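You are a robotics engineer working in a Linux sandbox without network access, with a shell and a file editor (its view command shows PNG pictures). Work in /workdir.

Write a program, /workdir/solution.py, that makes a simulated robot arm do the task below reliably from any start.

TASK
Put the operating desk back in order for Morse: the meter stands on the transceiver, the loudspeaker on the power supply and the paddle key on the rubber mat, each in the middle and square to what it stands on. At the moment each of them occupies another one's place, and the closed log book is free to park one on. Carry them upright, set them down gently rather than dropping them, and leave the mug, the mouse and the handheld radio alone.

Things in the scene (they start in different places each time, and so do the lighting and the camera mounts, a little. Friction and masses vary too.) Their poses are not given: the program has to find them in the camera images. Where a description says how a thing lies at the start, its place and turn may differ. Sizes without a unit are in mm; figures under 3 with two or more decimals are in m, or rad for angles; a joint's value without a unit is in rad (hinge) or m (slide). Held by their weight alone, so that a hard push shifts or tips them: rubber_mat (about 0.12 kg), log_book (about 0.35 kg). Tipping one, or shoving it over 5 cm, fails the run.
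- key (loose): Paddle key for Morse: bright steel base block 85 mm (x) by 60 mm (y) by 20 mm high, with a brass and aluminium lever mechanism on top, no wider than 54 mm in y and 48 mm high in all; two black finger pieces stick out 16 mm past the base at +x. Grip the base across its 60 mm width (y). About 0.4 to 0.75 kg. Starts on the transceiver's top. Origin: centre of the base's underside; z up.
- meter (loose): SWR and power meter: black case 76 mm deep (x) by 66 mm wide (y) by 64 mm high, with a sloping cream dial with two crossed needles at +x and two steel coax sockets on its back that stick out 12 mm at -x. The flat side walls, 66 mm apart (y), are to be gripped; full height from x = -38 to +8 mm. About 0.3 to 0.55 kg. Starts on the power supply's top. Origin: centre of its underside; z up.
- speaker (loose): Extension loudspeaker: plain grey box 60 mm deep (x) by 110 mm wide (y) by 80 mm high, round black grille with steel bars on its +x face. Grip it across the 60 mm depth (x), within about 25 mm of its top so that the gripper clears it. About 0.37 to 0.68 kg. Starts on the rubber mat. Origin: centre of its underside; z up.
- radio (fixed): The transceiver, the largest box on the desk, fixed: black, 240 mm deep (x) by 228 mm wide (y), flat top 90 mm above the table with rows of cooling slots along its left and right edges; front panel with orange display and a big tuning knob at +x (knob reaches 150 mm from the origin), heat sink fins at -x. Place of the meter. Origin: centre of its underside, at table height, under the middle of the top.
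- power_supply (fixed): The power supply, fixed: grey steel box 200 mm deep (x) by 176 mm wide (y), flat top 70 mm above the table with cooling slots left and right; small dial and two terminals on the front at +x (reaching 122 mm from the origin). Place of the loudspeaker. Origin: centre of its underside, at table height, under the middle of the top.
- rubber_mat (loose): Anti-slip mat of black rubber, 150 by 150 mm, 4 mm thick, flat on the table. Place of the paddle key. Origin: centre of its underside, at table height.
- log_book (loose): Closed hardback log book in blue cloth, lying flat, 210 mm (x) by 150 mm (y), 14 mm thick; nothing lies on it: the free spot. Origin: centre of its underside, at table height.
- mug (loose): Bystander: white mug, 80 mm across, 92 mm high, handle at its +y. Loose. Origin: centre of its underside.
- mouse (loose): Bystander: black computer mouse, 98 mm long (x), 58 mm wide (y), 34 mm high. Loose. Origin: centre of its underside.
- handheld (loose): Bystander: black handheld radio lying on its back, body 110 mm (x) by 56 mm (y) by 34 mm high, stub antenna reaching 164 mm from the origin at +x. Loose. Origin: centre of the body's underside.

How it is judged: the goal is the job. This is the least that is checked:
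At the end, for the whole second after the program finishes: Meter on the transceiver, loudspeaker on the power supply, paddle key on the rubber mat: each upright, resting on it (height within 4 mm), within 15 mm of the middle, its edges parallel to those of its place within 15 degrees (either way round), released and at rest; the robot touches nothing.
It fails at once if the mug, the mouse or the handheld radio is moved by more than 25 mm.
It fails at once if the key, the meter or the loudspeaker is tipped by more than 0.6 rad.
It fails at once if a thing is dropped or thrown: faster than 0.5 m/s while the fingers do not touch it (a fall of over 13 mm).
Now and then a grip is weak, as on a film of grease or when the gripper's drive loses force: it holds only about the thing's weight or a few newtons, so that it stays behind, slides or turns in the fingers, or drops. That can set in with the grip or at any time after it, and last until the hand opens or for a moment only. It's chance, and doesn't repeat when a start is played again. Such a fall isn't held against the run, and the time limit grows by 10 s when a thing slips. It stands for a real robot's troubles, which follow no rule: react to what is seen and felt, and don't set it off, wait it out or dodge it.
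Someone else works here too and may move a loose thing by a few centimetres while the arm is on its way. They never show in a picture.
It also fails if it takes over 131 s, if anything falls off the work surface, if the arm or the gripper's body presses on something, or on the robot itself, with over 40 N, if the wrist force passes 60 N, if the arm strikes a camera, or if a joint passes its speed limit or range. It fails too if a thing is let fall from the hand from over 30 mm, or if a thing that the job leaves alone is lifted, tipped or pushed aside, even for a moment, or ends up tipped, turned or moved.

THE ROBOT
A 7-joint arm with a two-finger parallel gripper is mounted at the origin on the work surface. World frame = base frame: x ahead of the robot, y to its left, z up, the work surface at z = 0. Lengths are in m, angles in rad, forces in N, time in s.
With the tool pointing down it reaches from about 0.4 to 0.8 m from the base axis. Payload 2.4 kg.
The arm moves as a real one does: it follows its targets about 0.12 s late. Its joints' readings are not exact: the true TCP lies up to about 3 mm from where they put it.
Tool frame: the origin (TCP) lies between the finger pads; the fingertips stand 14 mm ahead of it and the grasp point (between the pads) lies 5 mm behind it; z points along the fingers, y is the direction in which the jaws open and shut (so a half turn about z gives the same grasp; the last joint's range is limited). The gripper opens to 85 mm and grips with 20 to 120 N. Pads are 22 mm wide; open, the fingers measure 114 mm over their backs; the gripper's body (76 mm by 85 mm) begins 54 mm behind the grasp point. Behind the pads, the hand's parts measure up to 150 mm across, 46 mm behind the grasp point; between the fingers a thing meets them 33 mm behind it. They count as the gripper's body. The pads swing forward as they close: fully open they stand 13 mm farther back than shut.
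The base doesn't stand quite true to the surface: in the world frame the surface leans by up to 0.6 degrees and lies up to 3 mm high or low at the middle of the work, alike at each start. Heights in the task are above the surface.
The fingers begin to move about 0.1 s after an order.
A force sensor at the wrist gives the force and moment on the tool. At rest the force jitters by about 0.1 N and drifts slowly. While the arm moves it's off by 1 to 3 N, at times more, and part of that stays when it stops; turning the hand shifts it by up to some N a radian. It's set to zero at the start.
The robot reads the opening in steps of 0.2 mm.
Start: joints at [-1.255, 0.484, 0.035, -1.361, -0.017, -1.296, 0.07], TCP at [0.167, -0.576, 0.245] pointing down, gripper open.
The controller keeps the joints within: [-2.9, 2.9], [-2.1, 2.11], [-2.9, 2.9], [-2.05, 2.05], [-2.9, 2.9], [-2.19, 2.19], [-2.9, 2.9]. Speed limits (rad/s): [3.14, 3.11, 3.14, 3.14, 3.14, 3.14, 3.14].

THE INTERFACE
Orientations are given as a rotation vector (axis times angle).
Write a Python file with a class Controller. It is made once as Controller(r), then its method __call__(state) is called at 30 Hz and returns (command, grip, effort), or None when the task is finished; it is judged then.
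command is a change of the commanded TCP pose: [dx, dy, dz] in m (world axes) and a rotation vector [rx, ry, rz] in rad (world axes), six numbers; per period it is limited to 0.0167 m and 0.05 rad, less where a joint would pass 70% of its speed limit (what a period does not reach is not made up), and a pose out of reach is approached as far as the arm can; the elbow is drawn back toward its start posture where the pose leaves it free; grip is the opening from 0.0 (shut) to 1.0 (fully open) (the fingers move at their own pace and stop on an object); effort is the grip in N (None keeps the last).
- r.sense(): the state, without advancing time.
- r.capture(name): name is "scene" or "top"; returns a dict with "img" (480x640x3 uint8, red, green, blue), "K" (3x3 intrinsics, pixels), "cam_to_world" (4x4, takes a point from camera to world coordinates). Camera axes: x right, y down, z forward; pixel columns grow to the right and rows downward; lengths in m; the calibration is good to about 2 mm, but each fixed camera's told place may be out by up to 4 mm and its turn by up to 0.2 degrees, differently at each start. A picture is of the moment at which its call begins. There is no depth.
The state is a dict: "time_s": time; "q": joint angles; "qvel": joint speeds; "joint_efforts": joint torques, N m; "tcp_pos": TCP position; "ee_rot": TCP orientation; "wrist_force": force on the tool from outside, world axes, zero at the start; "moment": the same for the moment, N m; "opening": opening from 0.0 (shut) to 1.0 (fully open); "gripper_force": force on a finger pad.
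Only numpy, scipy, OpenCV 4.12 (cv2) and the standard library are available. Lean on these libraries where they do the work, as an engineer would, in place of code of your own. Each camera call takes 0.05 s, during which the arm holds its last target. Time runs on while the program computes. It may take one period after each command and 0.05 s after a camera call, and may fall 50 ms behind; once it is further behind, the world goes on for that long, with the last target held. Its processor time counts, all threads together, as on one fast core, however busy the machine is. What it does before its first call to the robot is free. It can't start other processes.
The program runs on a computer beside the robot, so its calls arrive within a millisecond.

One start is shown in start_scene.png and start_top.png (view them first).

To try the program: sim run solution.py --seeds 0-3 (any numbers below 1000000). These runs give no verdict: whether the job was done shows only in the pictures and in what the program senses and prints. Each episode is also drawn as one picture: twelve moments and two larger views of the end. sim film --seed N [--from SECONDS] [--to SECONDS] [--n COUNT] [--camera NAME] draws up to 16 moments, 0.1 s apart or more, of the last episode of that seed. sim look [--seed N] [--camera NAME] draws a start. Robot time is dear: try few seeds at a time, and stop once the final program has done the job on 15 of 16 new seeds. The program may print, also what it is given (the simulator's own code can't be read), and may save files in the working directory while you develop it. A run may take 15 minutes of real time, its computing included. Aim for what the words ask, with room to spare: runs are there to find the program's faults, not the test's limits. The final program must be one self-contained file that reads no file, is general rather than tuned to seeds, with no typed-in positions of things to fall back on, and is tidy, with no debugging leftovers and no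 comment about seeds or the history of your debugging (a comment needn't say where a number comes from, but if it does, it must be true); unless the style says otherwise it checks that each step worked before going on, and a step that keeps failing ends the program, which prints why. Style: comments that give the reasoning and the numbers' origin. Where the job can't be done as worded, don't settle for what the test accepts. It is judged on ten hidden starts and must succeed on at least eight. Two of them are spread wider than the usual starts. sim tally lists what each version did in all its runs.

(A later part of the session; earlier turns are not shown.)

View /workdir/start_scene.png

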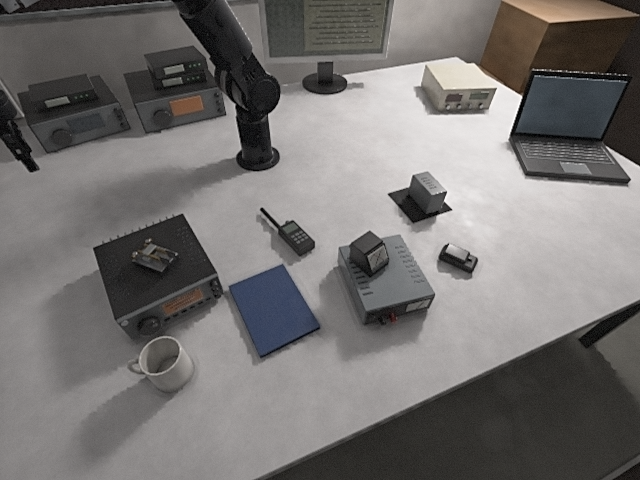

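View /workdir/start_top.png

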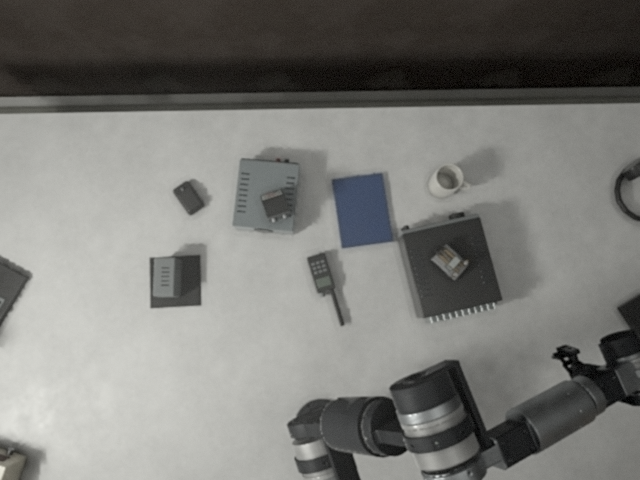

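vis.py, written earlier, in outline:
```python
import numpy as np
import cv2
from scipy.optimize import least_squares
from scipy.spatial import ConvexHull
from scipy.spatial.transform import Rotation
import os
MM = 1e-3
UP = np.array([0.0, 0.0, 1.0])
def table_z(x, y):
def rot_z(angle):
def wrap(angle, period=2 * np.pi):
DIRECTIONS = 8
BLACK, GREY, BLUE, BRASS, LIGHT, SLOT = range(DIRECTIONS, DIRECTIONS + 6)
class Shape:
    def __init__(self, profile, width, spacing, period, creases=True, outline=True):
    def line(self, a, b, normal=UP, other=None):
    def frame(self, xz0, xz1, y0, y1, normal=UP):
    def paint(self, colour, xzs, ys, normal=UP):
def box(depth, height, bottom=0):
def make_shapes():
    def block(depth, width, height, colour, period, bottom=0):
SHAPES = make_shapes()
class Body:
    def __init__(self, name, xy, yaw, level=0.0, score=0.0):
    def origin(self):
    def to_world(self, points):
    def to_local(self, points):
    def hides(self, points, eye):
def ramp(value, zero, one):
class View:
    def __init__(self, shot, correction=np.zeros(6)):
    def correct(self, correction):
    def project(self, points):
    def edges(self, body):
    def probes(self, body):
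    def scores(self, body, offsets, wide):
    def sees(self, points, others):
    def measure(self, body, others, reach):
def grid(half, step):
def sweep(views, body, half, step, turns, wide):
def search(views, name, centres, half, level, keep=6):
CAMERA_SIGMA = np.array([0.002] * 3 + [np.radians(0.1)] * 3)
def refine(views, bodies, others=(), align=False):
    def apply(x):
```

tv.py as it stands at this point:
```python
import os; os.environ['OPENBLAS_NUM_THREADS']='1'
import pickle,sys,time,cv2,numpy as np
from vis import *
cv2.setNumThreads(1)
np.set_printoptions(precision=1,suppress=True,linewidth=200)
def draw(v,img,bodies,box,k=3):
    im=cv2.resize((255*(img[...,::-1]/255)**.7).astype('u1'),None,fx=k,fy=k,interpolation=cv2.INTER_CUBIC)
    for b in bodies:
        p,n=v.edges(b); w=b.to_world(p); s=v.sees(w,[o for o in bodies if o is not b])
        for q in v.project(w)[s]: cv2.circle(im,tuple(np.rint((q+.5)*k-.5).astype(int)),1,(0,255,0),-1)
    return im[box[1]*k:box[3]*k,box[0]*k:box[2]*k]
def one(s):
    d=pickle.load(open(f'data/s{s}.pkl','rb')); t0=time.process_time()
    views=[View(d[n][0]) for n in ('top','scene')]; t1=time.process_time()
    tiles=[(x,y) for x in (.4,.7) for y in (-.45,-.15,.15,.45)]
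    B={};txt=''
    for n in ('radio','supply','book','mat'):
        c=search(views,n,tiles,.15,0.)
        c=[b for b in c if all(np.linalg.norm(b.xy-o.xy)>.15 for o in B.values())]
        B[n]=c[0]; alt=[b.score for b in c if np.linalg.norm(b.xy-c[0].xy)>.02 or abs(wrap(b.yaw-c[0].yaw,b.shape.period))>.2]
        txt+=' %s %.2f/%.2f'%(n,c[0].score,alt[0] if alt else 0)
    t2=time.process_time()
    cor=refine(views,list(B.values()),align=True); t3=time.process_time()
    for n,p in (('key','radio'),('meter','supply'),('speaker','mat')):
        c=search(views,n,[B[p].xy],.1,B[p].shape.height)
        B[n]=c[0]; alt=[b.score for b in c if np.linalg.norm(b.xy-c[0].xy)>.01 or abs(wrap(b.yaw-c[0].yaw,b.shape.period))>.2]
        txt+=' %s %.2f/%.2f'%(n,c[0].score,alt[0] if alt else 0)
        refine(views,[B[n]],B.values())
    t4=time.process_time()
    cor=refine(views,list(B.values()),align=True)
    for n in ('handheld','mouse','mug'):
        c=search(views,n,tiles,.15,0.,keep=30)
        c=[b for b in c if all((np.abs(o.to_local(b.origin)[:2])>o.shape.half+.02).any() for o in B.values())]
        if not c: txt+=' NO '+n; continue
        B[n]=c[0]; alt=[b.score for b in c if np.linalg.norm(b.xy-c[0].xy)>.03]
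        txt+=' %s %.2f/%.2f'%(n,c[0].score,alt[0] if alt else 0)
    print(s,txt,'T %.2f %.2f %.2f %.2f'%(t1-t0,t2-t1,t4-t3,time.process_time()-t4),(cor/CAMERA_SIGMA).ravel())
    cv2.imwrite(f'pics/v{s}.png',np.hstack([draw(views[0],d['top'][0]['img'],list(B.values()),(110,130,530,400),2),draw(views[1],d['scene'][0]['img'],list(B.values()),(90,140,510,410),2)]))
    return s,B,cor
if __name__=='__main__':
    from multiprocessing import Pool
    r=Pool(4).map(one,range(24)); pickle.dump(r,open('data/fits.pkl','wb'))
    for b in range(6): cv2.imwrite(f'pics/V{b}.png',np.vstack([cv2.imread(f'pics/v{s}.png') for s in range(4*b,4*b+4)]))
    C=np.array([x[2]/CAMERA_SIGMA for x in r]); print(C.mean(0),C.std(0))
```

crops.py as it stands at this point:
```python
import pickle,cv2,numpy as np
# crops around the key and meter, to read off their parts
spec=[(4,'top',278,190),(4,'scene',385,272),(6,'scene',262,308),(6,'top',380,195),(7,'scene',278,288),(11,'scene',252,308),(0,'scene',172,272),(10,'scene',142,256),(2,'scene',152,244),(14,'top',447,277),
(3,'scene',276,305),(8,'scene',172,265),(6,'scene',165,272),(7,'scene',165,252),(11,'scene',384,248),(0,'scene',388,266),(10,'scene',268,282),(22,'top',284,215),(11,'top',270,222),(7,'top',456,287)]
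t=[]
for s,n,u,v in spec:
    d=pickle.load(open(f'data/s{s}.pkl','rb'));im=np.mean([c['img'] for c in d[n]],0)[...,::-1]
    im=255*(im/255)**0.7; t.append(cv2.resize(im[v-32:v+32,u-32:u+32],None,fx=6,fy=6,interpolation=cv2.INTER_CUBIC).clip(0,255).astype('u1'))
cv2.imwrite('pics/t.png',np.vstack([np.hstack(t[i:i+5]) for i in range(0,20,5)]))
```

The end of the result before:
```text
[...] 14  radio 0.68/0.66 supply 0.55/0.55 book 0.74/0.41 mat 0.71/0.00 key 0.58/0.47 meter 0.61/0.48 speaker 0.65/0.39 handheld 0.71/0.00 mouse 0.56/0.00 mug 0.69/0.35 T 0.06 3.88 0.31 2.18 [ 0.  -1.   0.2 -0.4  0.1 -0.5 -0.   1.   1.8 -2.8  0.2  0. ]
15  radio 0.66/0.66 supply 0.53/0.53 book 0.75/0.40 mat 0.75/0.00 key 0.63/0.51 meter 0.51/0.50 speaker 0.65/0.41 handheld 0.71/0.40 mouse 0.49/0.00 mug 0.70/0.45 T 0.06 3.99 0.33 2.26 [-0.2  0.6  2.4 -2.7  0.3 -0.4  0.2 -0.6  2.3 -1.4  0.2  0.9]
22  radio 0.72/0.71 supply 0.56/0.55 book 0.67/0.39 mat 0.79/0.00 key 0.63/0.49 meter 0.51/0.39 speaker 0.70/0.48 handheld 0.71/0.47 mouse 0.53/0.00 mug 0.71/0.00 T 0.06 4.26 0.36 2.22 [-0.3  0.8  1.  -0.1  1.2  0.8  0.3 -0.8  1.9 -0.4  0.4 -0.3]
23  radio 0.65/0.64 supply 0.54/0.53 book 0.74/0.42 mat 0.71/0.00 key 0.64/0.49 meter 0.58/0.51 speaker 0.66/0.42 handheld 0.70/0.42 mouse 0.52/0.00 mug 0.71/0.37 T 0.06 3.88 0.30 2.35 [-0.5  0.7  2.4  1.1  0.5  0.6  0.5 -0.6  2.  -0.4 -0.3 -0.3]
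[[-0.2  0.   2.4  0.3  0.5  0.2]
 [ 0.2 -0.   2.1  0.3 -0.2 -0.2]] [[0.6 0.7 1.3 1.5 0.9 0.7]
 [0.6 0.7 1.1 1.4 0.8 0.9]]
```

```bash
cd /workdir; cat > disp.py <<'E'
import os; os.environ['OPENBLAS_NUM_THREADS']='1'
import pickle,cv2,numpy as np,copy
from vis import *
np.set_printoptions(precision=2,suppress=True,linewidth=200)
fits=pickle.load(open('data/fits.pkl','rb'))
N=('radio','supply','book','mat','key','meter','speaker'); R={n:[] for n in N}; X=[]
for s,B,cor in fits:
    d=pickle.load(open(f'data/s{s}.pkl','rb')); V=[View(d[n][0],c) for n,c in zip(('top','scene'),cor)]
    for n in N:
        b=B[n]; 
        if n in('radio','supply'): b.yaw=wrap(b.yaw,np.pi)
        got=[]
        for v,c in zip(V,cor):
            v.correct(c); bb=copy.copy(b); refine([v],[bb],B.values()); p=bb.origin+[0,0,b.shape.height*.8]
            uv=v.project(p); v.correct(np.zeros(6)); ray=np.linalg.solve(v.KR,[*uv,1]); ray/=ray[2]
            got.append((v.eye+ray*(p[2]-v.eye[2]),ray,bb))
        dd=(got[0][0]-got[1][0])[:2]; dr=(got[0][1]-got[1][1])[:2]
        R[n].append([*dd*1e3,*(got[0][2].xy-got[1][2].xy)*1e3,np.degrees(got[0][2].yaw-got[1][2].yaw)])
        X.append((dd,dr,b.xy))
for n in N: print(n,'raw dx dy | aligned dx dy dyaw  mean',np.mean(R[n],0),'std',np.std(R[n],0))
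A=np.vstack([np.c_[np.outer(dr,[1,xy[0]-.6,xy[1]])] for dd,dr,xy in X]); b=-np.concatenate([x[0] for x in X])
print('plane change',np.linalg.lstsq(A,b,rcond=None)[0]*1e3)
E
python3 disp.py; G=1 python3 disp.py
```

```text
radio raw dx dy | aligned dx dy dyaw  mean [-1.69  0.65  0.1   0.02  0.09] std [4.74 3.81 1.24 0.7  0.24]
supply raw dx dy | aligned dx dy dyaw  mean [-0.47  0.54  0.51 -0.12 -0.16] std [4.31 3.   1.17 1.31 0.58]
book raw dx dy | aligned dx dy dyaw  mean [-1.62  1.43 -0.46  0.47  0.06] std [4.66 3.57 0.66 0.93 0.28]
mat raw dx dy | aligned dx dy dyaw  mean [-0.56  0.34  0.21 -0.42  0.12] std [4.94 3.6  0.51 0.92 0.11]
key raw dx dy | aligned dx dy dyaw  mean [-2.84  0.79 -0.57  0.13 -0.  ] std [4.71 4.09 0.61 0.55 0.92]
meter raw dx dy | aligned dx dy dyaw  mean [-0.87  0.83  0.51  0.09  0.47] std [4.83 2.8  1.31 1.12 1.74]
speaker raw dx dy | aligned dx dy dyaw  mean [-0.86  0.5   0.3  -0.39 -0.89] std [4.98 3.32 1.4  1.37 1.8 ]
plane change [-1.56  0.11  0.3 ]
radio raw dx dy | aligned dx dy dyaw  mean [-2.35  0.6  -0.56 -0.03  0.14] std [4.74 3.74 1.2  0.99 0.24]
supply raw dx dy | aligned dx dy dyaw  mean [-0.67  0.54  0.31 -0.12 -0.21] std [4.38 3.01 0.99 1.39 0.58]
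book raw dx dy | aligned dx dy dyaw  mean [-1.72  0.61 -0.56 -0.35  0.06] std [4.69 3.63 0.72 0.94 0.21]
mat raw dx dy | aligned dx dy dyaw  mean [ 0.3   0.13  1.08 -0.62  0.13] std [4.92 3.53 0.58 0.73 0.21]
key raw dx dy | aligned dx dy dyaw  mean [-3.26  0.9  -0.99  0.23  0.22] std [4.57 4.17 0.47 0.65 0.77]
meter raw dx dy | aligned dx dy dyaw  mean [-1.1   0.7   0.28 -0.04  0.58] std [4.78 2.96 1.32 1.19 1.56]
speaker raw dx dy | aligned dx dy dyaw  mean [-1.2   0.57 -0.04 -0.31 -0.89] std [5.2  3.47 1.55 1.11 1.75]
plane change [-1.71 -0.65  0.67]
```

```bash
cd /workdir; sed -i 's/CAMERA_SIGMA = .*/CAMERA_SIGMA = np.array([0.0023, 0.0023, 0.0005] + [np.radians(0.1)] * 3)/' vis.py
python3 - <<'E'
s=open('/workdir/tv.py').read()
s=s.replace("b.shape.period))>.2]","min(np.pi,b.shape.period) if n!='meter' else 7))>.3]").replace("c=search(views,n,tiles,.15,0.)","c=search(views,n,tiles,.15,0.,keep=10)").replace("c=search(views,n,[B[p].xy],.1,B[p].shape.height)","c=search(views,n,[B[p].xy],.1,B[p].shape.height,keep=10)\n        if n=='meter': txt+=str([(round(float(b.score),2),int(np.degrees(wrap(b.yaw-c[0].yaw)))) for b in c[:4]])").replace(",(cor/CAMERA_SIGMA).ravel())",")")
open('/workdir/tv.py','w').write(s)
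E
python3 tv.py | sort -n; python3 -c "
import cv2,numpy as np
cv2.imwrite('pics/t.png',np.vstack([cv2.imread(f'pics/v{s}.png') for s in (15,23,16,18)]))"
```

View /workdir/pics/t.png

```text
 [ 0.3  0.1  2.7  0.1  0.8 -0.2]] [[0.6 0.7 2.  1.7 0.8 0.6]
 [0.6 0.7 3.2 1.3 1.4 0.9]]
0  radio 0.59/0.53 supply 0.52/0.00 book 0.69/0.41 mat 0.64/0.00 key 0.65/0.37[(0.64, 0), (0.62, 2), (0.45, -13), (0.41, -96)] meter 0.64/0.41 speaker 0.59/0.35 handheld 0.69/0.46 mouse 0.50/0.00 mug 0.70/0.36 T 0.15 3.91 0.35 2.16
[[-0.3 -0.   1.9  0.2  0.   0.1]
1  radio 0.55/0.52 supply 0.49/0.38 book 0.63/0.39 mat 0.63/0.00 key 0.59/0.37[(0.65, 0), (0.64, 8), (0.54, -7), (0.47, 16)] meter 0.65/0.43 speaker 0.67/0.45 handheld 0.68/0.47 mouse 0.55/0.00 mug 0.65/0.39 T 0.06 3.42 0.43 2.44
2  radio 0.65/0.57 supply 0.59/0.00 book 0.78/0.46 mat 0.67/0.00 key 0.65/0.40[(0.65, 0), (0.63, 5), (0.54, -176), (0.5, -170)] meter 0.65/0.54 speaker 0.68/0.39 handheld 0.70/0.53 mouse 0.56/0.00 mug 0.70/0.41 T 0.13 3.49 0.35 2.13
3  radio 0.71/0.58 supply 0.60/0.00 book 0.78/0.45 mat 0.71/0.00 key 0.56/0.44[(0.66, 0), (0.61, -5), (0.53, 10), (0.49, 178)] meter 0.66/0.49 speaker 0.64/0.37 handheld 0.71/0.48 mouse 0.57/0.00 mug 0.70/0.40 T 0.06 4.10 0.34 2.30
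4  radio 0.62/0.56 supply 0.57/0.00 book 0.74/0.42 mat 0.73/0.00 key 0.59/0.35[(0.62, 0), (0.62, 0), (0.56, -8), (0.56, 8)] meter 0.62/0.48 speaker 0.60/0.31 handheld 0.69/0.00 mouse 0.56/0.00 mug 0.72/0.39 T 0.14 3.59 0.35 2.07
5  radio 0.68/0.54 supply 0.57/0.00 book 0.80/0.49 mat 0.69/0.44 key 0.52/0.35[(0.66, 0), (0.65, 2), (0.62, -5), (0.48, -88)] meter 0.66/0.48 speaker 0.65/0.43 handheld 0.70/0.00 mouse 0.51/0.00 mug 0.71/0.40 T 0.06 3.65 0.35 2.12
6  radio 0.66/0.60 supply 0.55/0.00 book 0.70/0.41 mat 0.68/0.00 key 0.64/0.37[(0.58, 0), (0.51, -10), (0.46, 5), (0.43, -178)] meter 0.58/0.43 speaker 0.55/0.38 handheld 0.66/0.44 mouse 0.56/0.00 mug 0.69/0.39 T 0.13 3.25 0.33 1.97
7  radio 0.68/0.58 supply 0.58/0.00 book 0.69/0.39 mat 0.68/0.44 key 0.64/0.38[(0.62, 0), (0.54, 7), (0.53, -7), (0.43, 133)] meter 0.62/0.43 speaker 0.62/0.40 handheld 0.70/0.00 mouse 0.53/0.00 mug 0.69/0.43 T 0.06 3.43 0.32 2.40
8  radio 0.60/0.55 supply 0.52/0.00 book 0.77/0.47 mat 0.66/0.00 key 0.61/0.39[(0.65, 0), (0.63, -2), (0.54, 13), (0.48, -18)] meter 0.65/0.48 speaker 0.63/0.45 handheld 0.59/0.44 mouse 0.56/0.00 mug 0.70/0.40 T 0.07 3.58 0.37 2.49
9  radio 0.64/0.51 supply 0.56/0.00 book 0.74/0.45 mat 0.68/0.00 key 0.55/0.31[(0.65, 0), (0.6, -5), (0.59, 10), (0.52, -173)] meter 0.65/0.52 speaker 0.68/0.44 handheld 0.72/0.42 mouse 0.51/0.00 mug 0.71/0.41 T 0.06 3.87 0.40 2.55
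10  radio 0.64/0.55 supply 0.52/0.00 book 0.69/0.40 mat 0.75/0.00 key 0.63/0.34[(0.56, 0), (0.51, 8), (0.47, -7), (0.39, -18)] meter 0.56/0.39 speaker 0.65/0.40 handheld 0.65/0.42 mouse 0.54/0.00 mug 0.73/0.00 T 0.08 3.58 0.37 2.17
11  radio 0.65/0.56 supply 0.58/0.38 book 0.77/0.45 mat 0.73/0.00 key 0.61/0.41[(0.69, 0), (0.63, -7), (0.6, 7), (0.45, -15)] meter 0.69/0.42 speaker 0.65/0.37 handheld 0.72/0.43 mouse 0.55/0.00 mug 0.70/0.39 T 0.06 3.71 0.41 2.36
12  radio 0.64/0.55 supply 0.53/0.00 book 0.66/0.41 mat 0.72/0.00 key 0.68/0.36[(0.6, 0), (0.57, 10), (0.49, -175), (0.49, -175)] meter 0.60/0.49 speaker 0.67/0.38 handheld 0.65/0.47 mouse 0.51/0.00 mug 0.69/0.42 T 0.07 3.61 0.39 2.14
13  radio 0.62/0.59 supply 0.54/0.00 book 0.77/0.43 mat 0.72/0.00 key 0.62/0.41[(0.59, 0), (0.55, 8), (0.48, -7), (0.45, 178)] meter 0.59/0.48 speaker 0.70/0.38 handheld 0.69/0.43 mouse 0.57/0.00 mug 0.68/0.39 T 0.07 3.80 0.35 2.11
14  radio 0.68/0.56 supply 0.55/0.00 book 0.74/0.41 mat 0.71/0.00 key 0.59/0.32[(0.61, 0), (0.55, 5), (0.49, -10), (0.48, 13)] meter 0.61/0.48 speaker 0.65/0.38 handheld 0.72/0.00 mouse 0.56/0.00 mug 0.69/0.00 T 0.06 3.25 0.35 2.28
15  radio 0.66/0.54 supply 0.53/0.38 book 0.75/0.40 mat 0.75/0.00 key 0.64/0.34[(0.51, 0), (0.51, -2), (0.5, 178), (0.48, 173)] meter 0.51/0.50 speaker 0.65/0.37 handheld 0.70/0.41 mouse 0.49/0.00 mug 0.70/0.44 T 0.06 3.73 0.37 2.07
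16  radio 0.61/0.55 supply 0.48/0.00 book 0.66/0.40 mat 0.68/0.00 key 0.68/0.35[(0.66, 0), (0.65, -2), (0.63, 5), (0.55, -10)] meter 0.66/0.46 speaker 0.67/0.38 handheld 0.64/0.53 mouse 0.50/0.00 mug 0.71/0.41 T 0.07 3.47 0.33 2.22
17  radio 0.56/0.43 supply 0.55/0.00 book 0.65/0.42 mat 0.66/0.00 key 0.57/0.39[(0.63, 0), (0.56, -13), (0.53, 2), (0.48, -178)] meter 0.63/0.48 speaker 0.66/0.41 handheld 0.68/0.53 mouse 0.58/0.00 mug 0.69/0.42 T 0.07 3.86 0.36 2.16
18  radio 0.61/0.57 supply 0.50/0.37 book 0.76/0.43 mat 0.76/0.00 key 0.54/0.32[(0.61, 0), (0.58, -7), (0.51, 7), (0.42, -96)] meter 0.61/0.42 speaker 0.67/0.37 handheld 0.71/0.46 mouse 0.54/0.44 mug 0.70/0.35 T 0.08 4.14 0.32 2.09
19  radio 0.59/0.56 supply 0.55/0.00 book 0.77/0.44 mat 0.63/0.00 key 0.59/0.39[(0.63, 0), (0.57, -7), (0.55, 7), (0.45, 15)] meter 0.63/0.39 speaker 0.55/0.35 handheld 0.68/0.46 mouse 0.53/0.00 mug 0.69/0.37 T 0.07 3.31 0.31 1.98
20  radio 0.67/0.56 supply 0.62/0.00 book 0.74/0.44 mat 0.77/0.00 key 0.55/0.34[(0.57, 0), (0.5, 8), (0.48, -7), (0.41, -173)] meter 0.57/0.41 speaker 0.70/0.39 handheld 0.71/0.44 mouse 0.57/0.00 mug 0.71/0.37 T 0.07 3.73 0.36 2.11
21  radio 0.64/0.53 supply 0.52/0.00 book 0.73/0.43 mat 0.73/0.42 key 0.63/0.36[(0.64, 0), (0.59, 8), (0.58, -7), (0.46, -23)] meter 0.64/0.46 speaker 0.67/0.39 handheld 0.68/0.00 mouse 0.52/0.00 mug 0.72/0.39 T 0.05 3.13 0.30 1.70
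22  radio 0.72/0.55 supply 0.56/0.00 book 0.67/0.39 mat 0.79/0.00 key 0.63/0.40[(0.51, 0), (0.46, -10), (0.42, 5), (0.39, -18)] meter 0.51/0.39 speaker 0.71/0.40 handheld 0.71/0.46 mouse 0.53/0.00 mug 0.70/0.00 T 0.06 3.15 0.32 2.04
23  radio 0.65/0.55 supply 0.54/0.00 book 0.74/0.42 mat 0.71/0.00 key 0.63/0.32[(0.58, 0), (0.53, 5), (0.51, -10), (0.51, -170)] meter 0.58/0.51 speaker 0.66/0.43 handheld 0.70/0.42 mouse 0.52/0.00 mug 0.70/0.37 T 0.05 3.45 0.30 2.00
```

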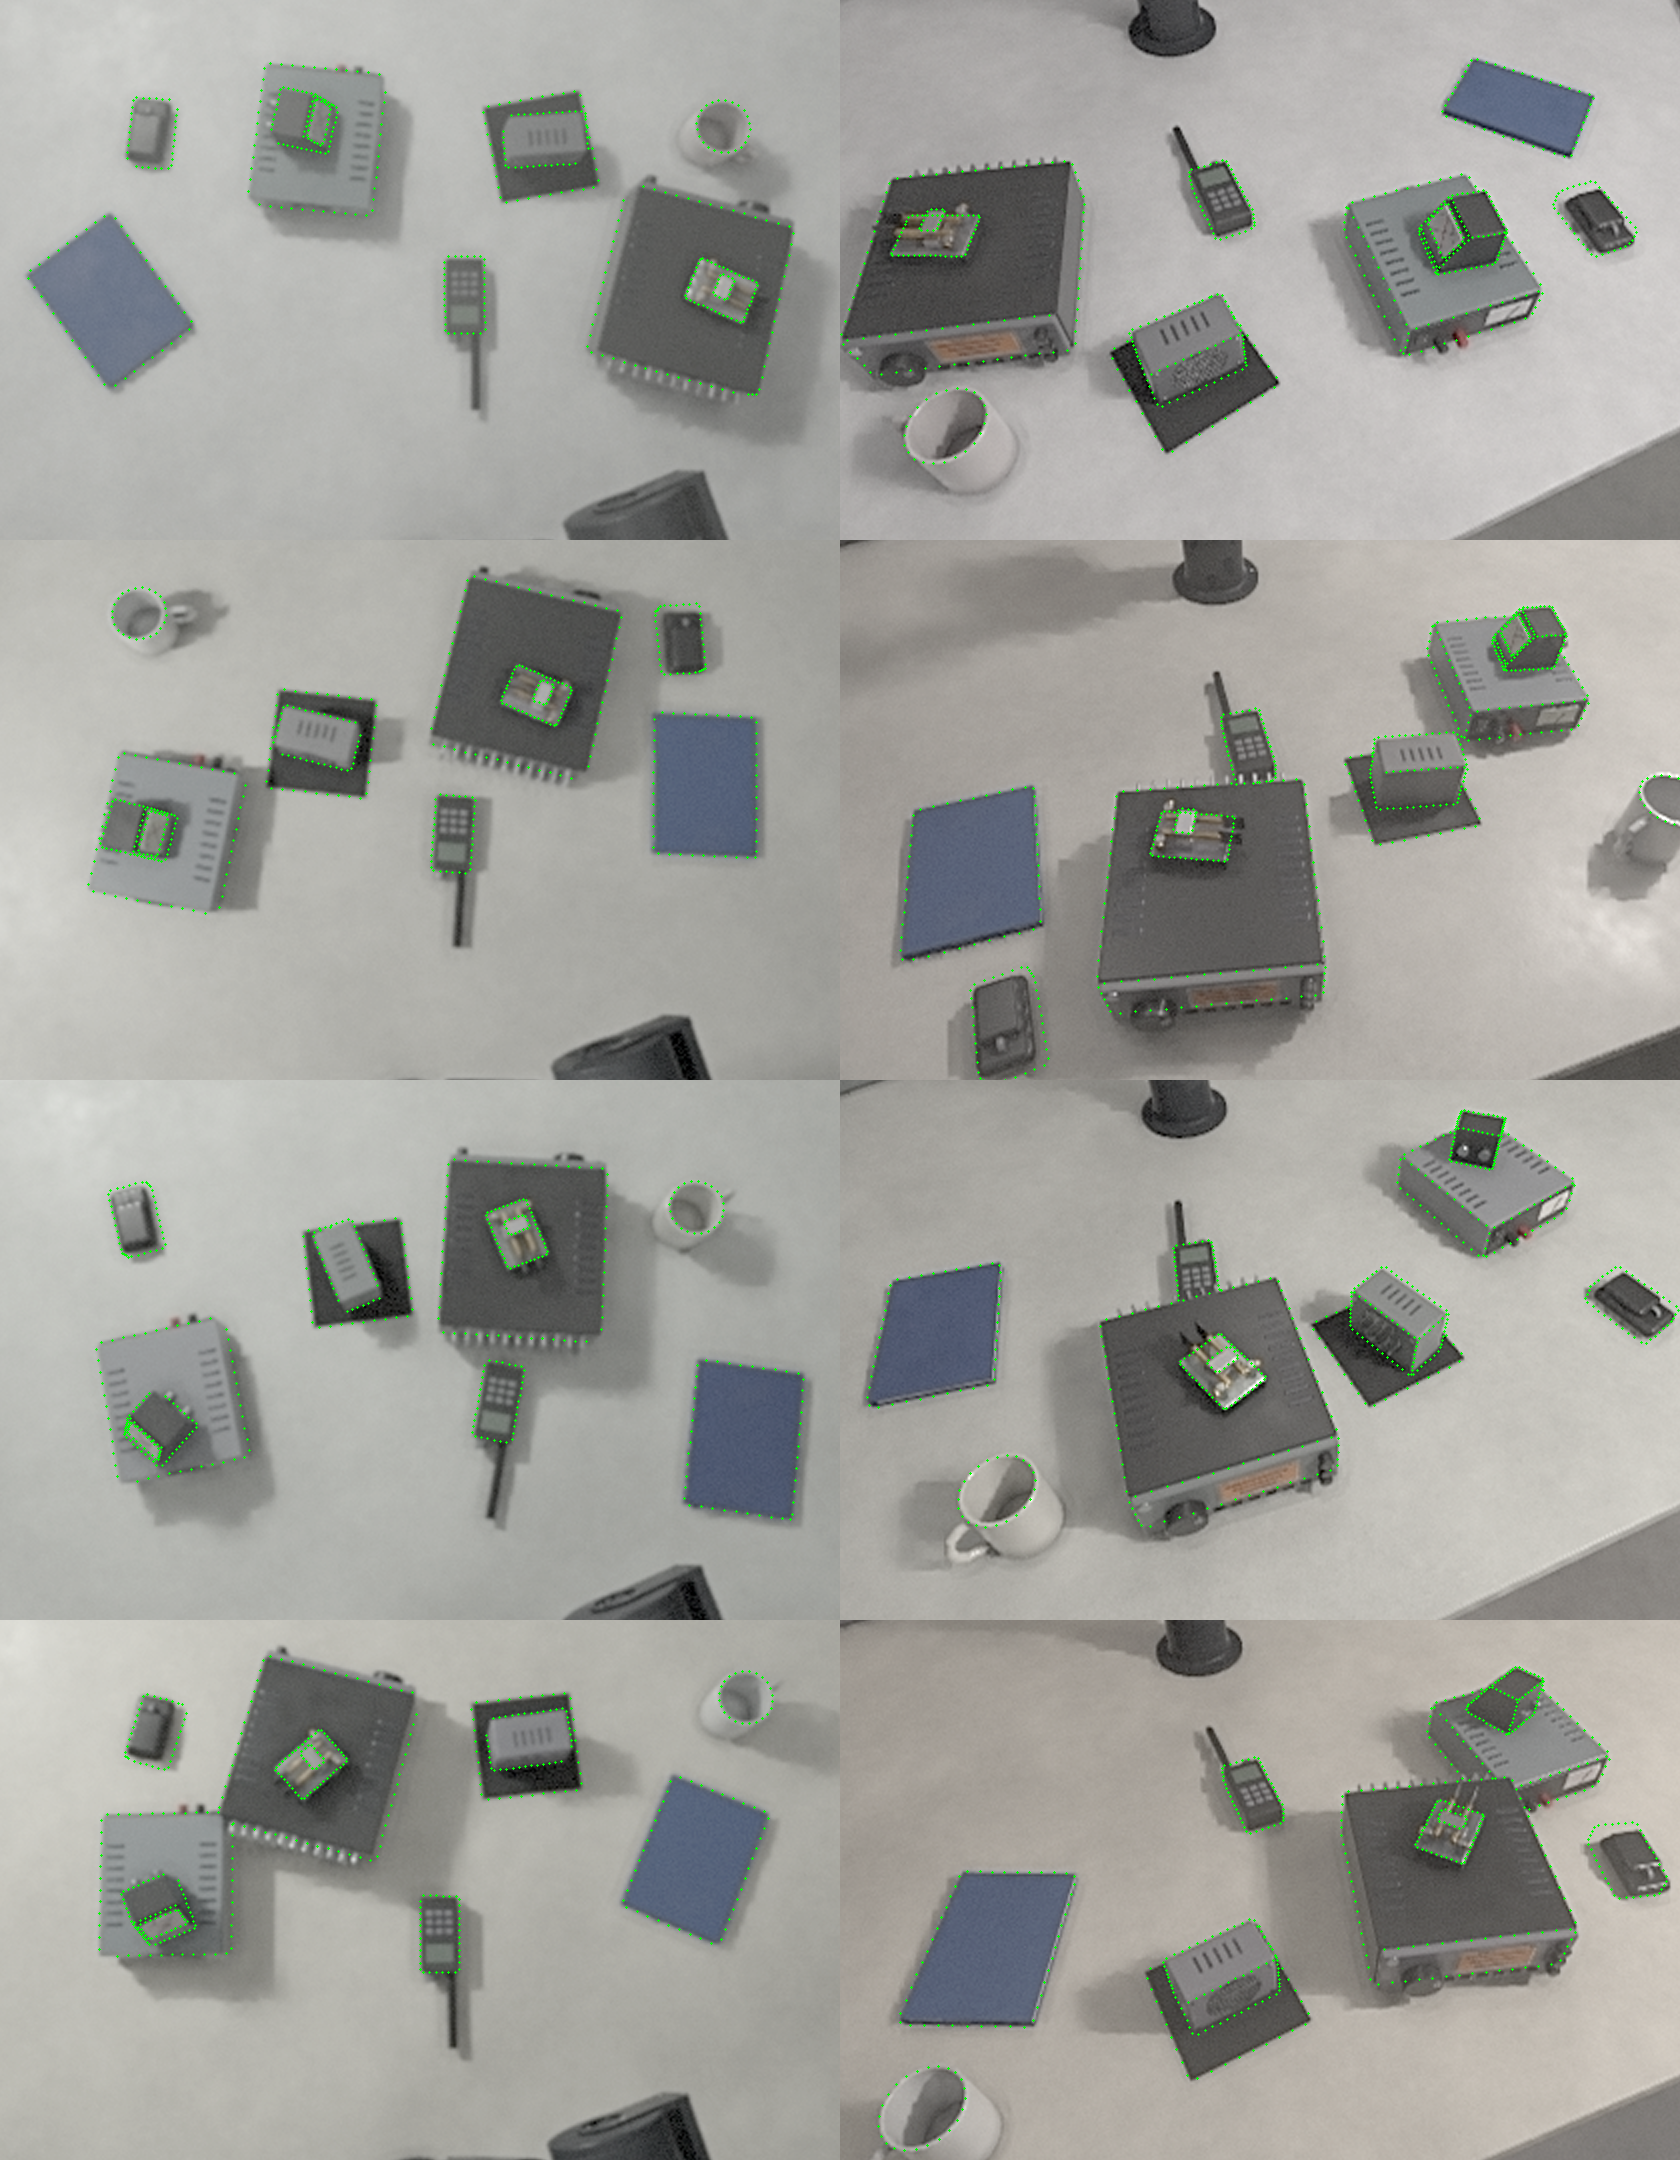

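```bash
cd /workdir; cat > col.py <<'E'
import pickle,cv2,numpy as np
from vis import *
np.set_printoptions(precision=2,suppress=True,linewidth=200)
fits=pickle.load(open('data/fits.pkl','rb')); R={}
for s,B,cor in fits:
    d=pickle.load(open(f'data/s{s}.pkl','rb')); V=[View(d[n][0],c) for n,c in zip(('top','scene'),cor)]
    for n,b in B.items():
        for k,v in enumerate(V):
            p,ch,w=v.probes(b); W=b.to_world(p); ok=v.sees(W,[o for o in B.values() if o is not b]); uv=np.rint(v.project(W)).astype(int)
            for c in set(ch[ch>=8]):
                m=ok&(ch==c)
                if m.sum(): x=v.rel[uv[m,1],uv[m,0]]; R.setdefault((n,'BLACK GREY BLUE BRASS LIGHT SLOT'.split()[c-8],k),[]).append([np.median(x.mean(1)),np.median(x[:,0]-x[:,2]),v.maps[c,uv[m,1],uv[m,0]].mean()])
for k in sorted(R): a=np.percentile(R[k],[0,50,100],axis=0).T; print(k,len(R[k]),'grey',a[0],'r-b',a[1],'resp',a[2])
print([round(float(wrap(B['radio'].yaw)),1) for _,B,_ in fits],[round(float(wrap(B['supply'].yaw)),1) for _,B,_ in fits])
for n in B: print(n,np.round([[f(b[n].xy[0] for _,b,_ in fits),f(b[n].xy[1] for _,b,_ in fits),f(np.hypot(*b[n].xy) for _,b,_ in fits)] for f in (min,max)],2).ravel())
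E
python3 col.py
```

```text
('book', 'BLUE', 0) 24 grey [0.45 0.49 0.56] r-b [-0.28 -0.24 -0.18] resp [0.64 1.   1.  ]
('book', 'BLUE', 1) 24 grey [0.45 0.5  0.57] r-b [-0.28 -0.23 -0.13] resp [0.27 1.   1.  ]
('handheld', 'BLACK', 0) 24 grey [0.26 0.33 0.43] r-b [-0.   -0.    0.01] resp [0.85 0.97 1.  ]
('handheld', 'BLACK', 1) 24 grey [0.19 0.27 0.44] r-b [-0.    0.01  0.01] resp [0.8  0.97 1.  ]
('key', 'BRASS', 0) 24 grey [0.51 0.65 1.1 ] r-b [0.05 0.1  0.21] resp [0.09 0.46 0.99]
('key', 'BRASS', 1) 24 grey [0.32 0.64 0.98] r-b [0.04 0.14 0.21] resp [0.08 0.74 0.98]
('key', 'LIGHT', 0) 24 grey [0.73 0.94 1.16] r-b [-0.07 -0.02  0.02] resp [1. 1. 1.]
('key', 'LIGHT', 1) 24 grey [0.63 0.85 1.38] r-b [-0.06 -0.02  0.02] resp [0.74 1.   1.  ]
('mat', 'BLACK', 0) 24 grey [0.19 0.23 0.37] r-b [-0.01 -0.    0.  ] resp [0.99 1.   1.  ]
('mat', 'BLACK', 1) 24 grey [0.2  0.27 0.4 ] r-b [-0.01 -0.    0.  ] resp [0.96 1.   1.  ]
('meter', 'BLACK', 0) 24 grey [0.28 0.35 0.52] r-b [-0.02 -0.01  0.  ] resp [0.59 1.   1.  ]
('meter', 'BLACK', 1) 24 grey [0.3  0.34 0.63] r-b [-0.02 -0.01  0.01] resp [0.15 1.   1.  ]
('meter', 'LIGHT', 0) 22 grey [0.6  0.87 1.25] r-b [-0.05  0.    0.02] resp [0.59 1.   1.  ]
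('meter', 'LIGHT', 1) 12 grey [0.54 0.83 1.32] r-b [-0.06  0.    0.03] resp [0.32 0.96 1.  ]
('mouse', 'BLACK', 0) 24 grey [0.28 0.35 0.55] r-b [-0.01 -0.    0.  ] resp [0.45 0.75 1.  ]
('mouse', 'BLACK', 1) 24 grey [0.28 0.35 0.52] r-b [-0.01 -0.    0.  ] resp [0.56 0.73 0.98]
('mug', 'LIGHT', 0) 24 grey [0.78 0.9  0.97] r-b [-0.03 -0.    0.02] resp [0.88 1.   1.  ]
('mug', 'LIGHT', 1) 24 grey [0.82 0.9  1.06] r-b [-0.04 -0.01  0.02] resp [0.92 1.   1.  ]
('radio', 'BLACK', 0) 24 grey [0.27 0.35 0.45] r-b [-0.02 -0.01  0.  ] resp [0.87 1.   1.  ]
('radio', 'BLACK', 1) 24 grey [0.3  0.35 0.51] r-b [-0.02 -0.01  0.  ] resp [0.63 1.   1.  ]
('radio', 'BRASS', 1) 15 grey [0.41 0.51 0.66] r-b [0.11 0.15 0.27] resp [0.53 0.73 0.97]
('radio', 'GREY', 0) 24 grey [0.44 0.64 0.77] r-b [-0.04 -0.02 -0.  ] resp [0.7 1.  1. ]
('radio', 'GREY', 1) 24 grey [0.6  0.69 1.06] r-b [-0.06 -0.02 -0.01] resp [0.32 1.   1.  ]
('speaker', 'GREY', 0) 24 grey [0.56 0.65 0.73] r-b [-0.06 -0.03 -0.01] resp [1. 1. 1.]
('speaker', 'GREY', 1) 24 grey [0.54 0.61 0.77] r-b [-0.06 -0.02 -0.01] resp [1. 1. 1.]
('speaker', 'SLOT', 0) 24 grey [0.45 0.55 0.63] r-b [-0.06 -0.03 -0.01] resp [0.   0.63 1.  ]
('speaker', 'SLOT', 1) 24 grey [0.37 0.5  0.66] r-b [-0.04 -0.02 -0.  ] resp [0.12 0.76 1.  ]
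('supply', 'BLACK', 1) 23 grey [0.15 0.28 0.43] r-b [-0.01  0.    0.01] resp [0.95 1.   1.  ]
('supply', 'GREY', 0) 24 grey [0.59 0.69 0.77] r-b [-0.08 -0.05 -0.03] resp [0.86 0.97 1.  ]
('supply', 'GREY', 1) 24 grey [0.58 0.66 0.78] r-b [-0.08 -0.05 -0.03] resp [0.88 0.97 1.  ]
('supply', 'SLOT', 0) 24 grey [0.39 0.47 0.64] r-b [-0.07 -0.04 -0.03] resp [0.43 0.85 1.  ]
('supply', 'SLOT', 1) 24 grey [0.25 0.41 0.6 ] r-b [-0.07 -0.03 -0.01] resp [0.49 0.94 1.  ]
[2.9, 0.2, 2.9, 0.0, 2.9, -0.1, -0.1, -0.2, 0.2, -3.0, -0.2, -0.3, -0.2, -0.1, 0.2, -0.3, -0.1, -0.1, -0.2, 2.9, 0.0, 2.9, -3.1, 2.9] [0.1, -0.1, -0.3, -0.2, -0.2, -0.3, -0.1, 0.2, -0.1, 0.2, 0.2, -0.2, -0.2, -0.3, 0.1, -0.1, 0.2, 0.1, -3.1, 0.0, 0.3, -0.2, 0.2, -0.2]
radio [ 0.42 -0.38  0.55  0.67  0.38  0.69]
supply [ 0.4  -0.42  0.54  0.66  0.38  0.68]
book [ 0.32 -0.45  0.45  0.68  0.46  0.68]
mat [ 0.32 -0.45  0.46  0.69  0.5   0.7 ]
key [ 0.39 -0.41  0.52  0.69  0.44  0.71]
meter [ 0.38 -0.43  0.54  0.69  0.4   0.71]
speaker [ 0.31 -0.45  0.45  0.68  0.48  0.71]
handheld [ 0.39 -0.18  0.39  0.49  0.03  0.52]
mouse [ 0.67 -0.43  0.76  0.73  0.44  0.84]
mug [ 0.65 -0.45  0.77  0.75  0.44  0.87]
```

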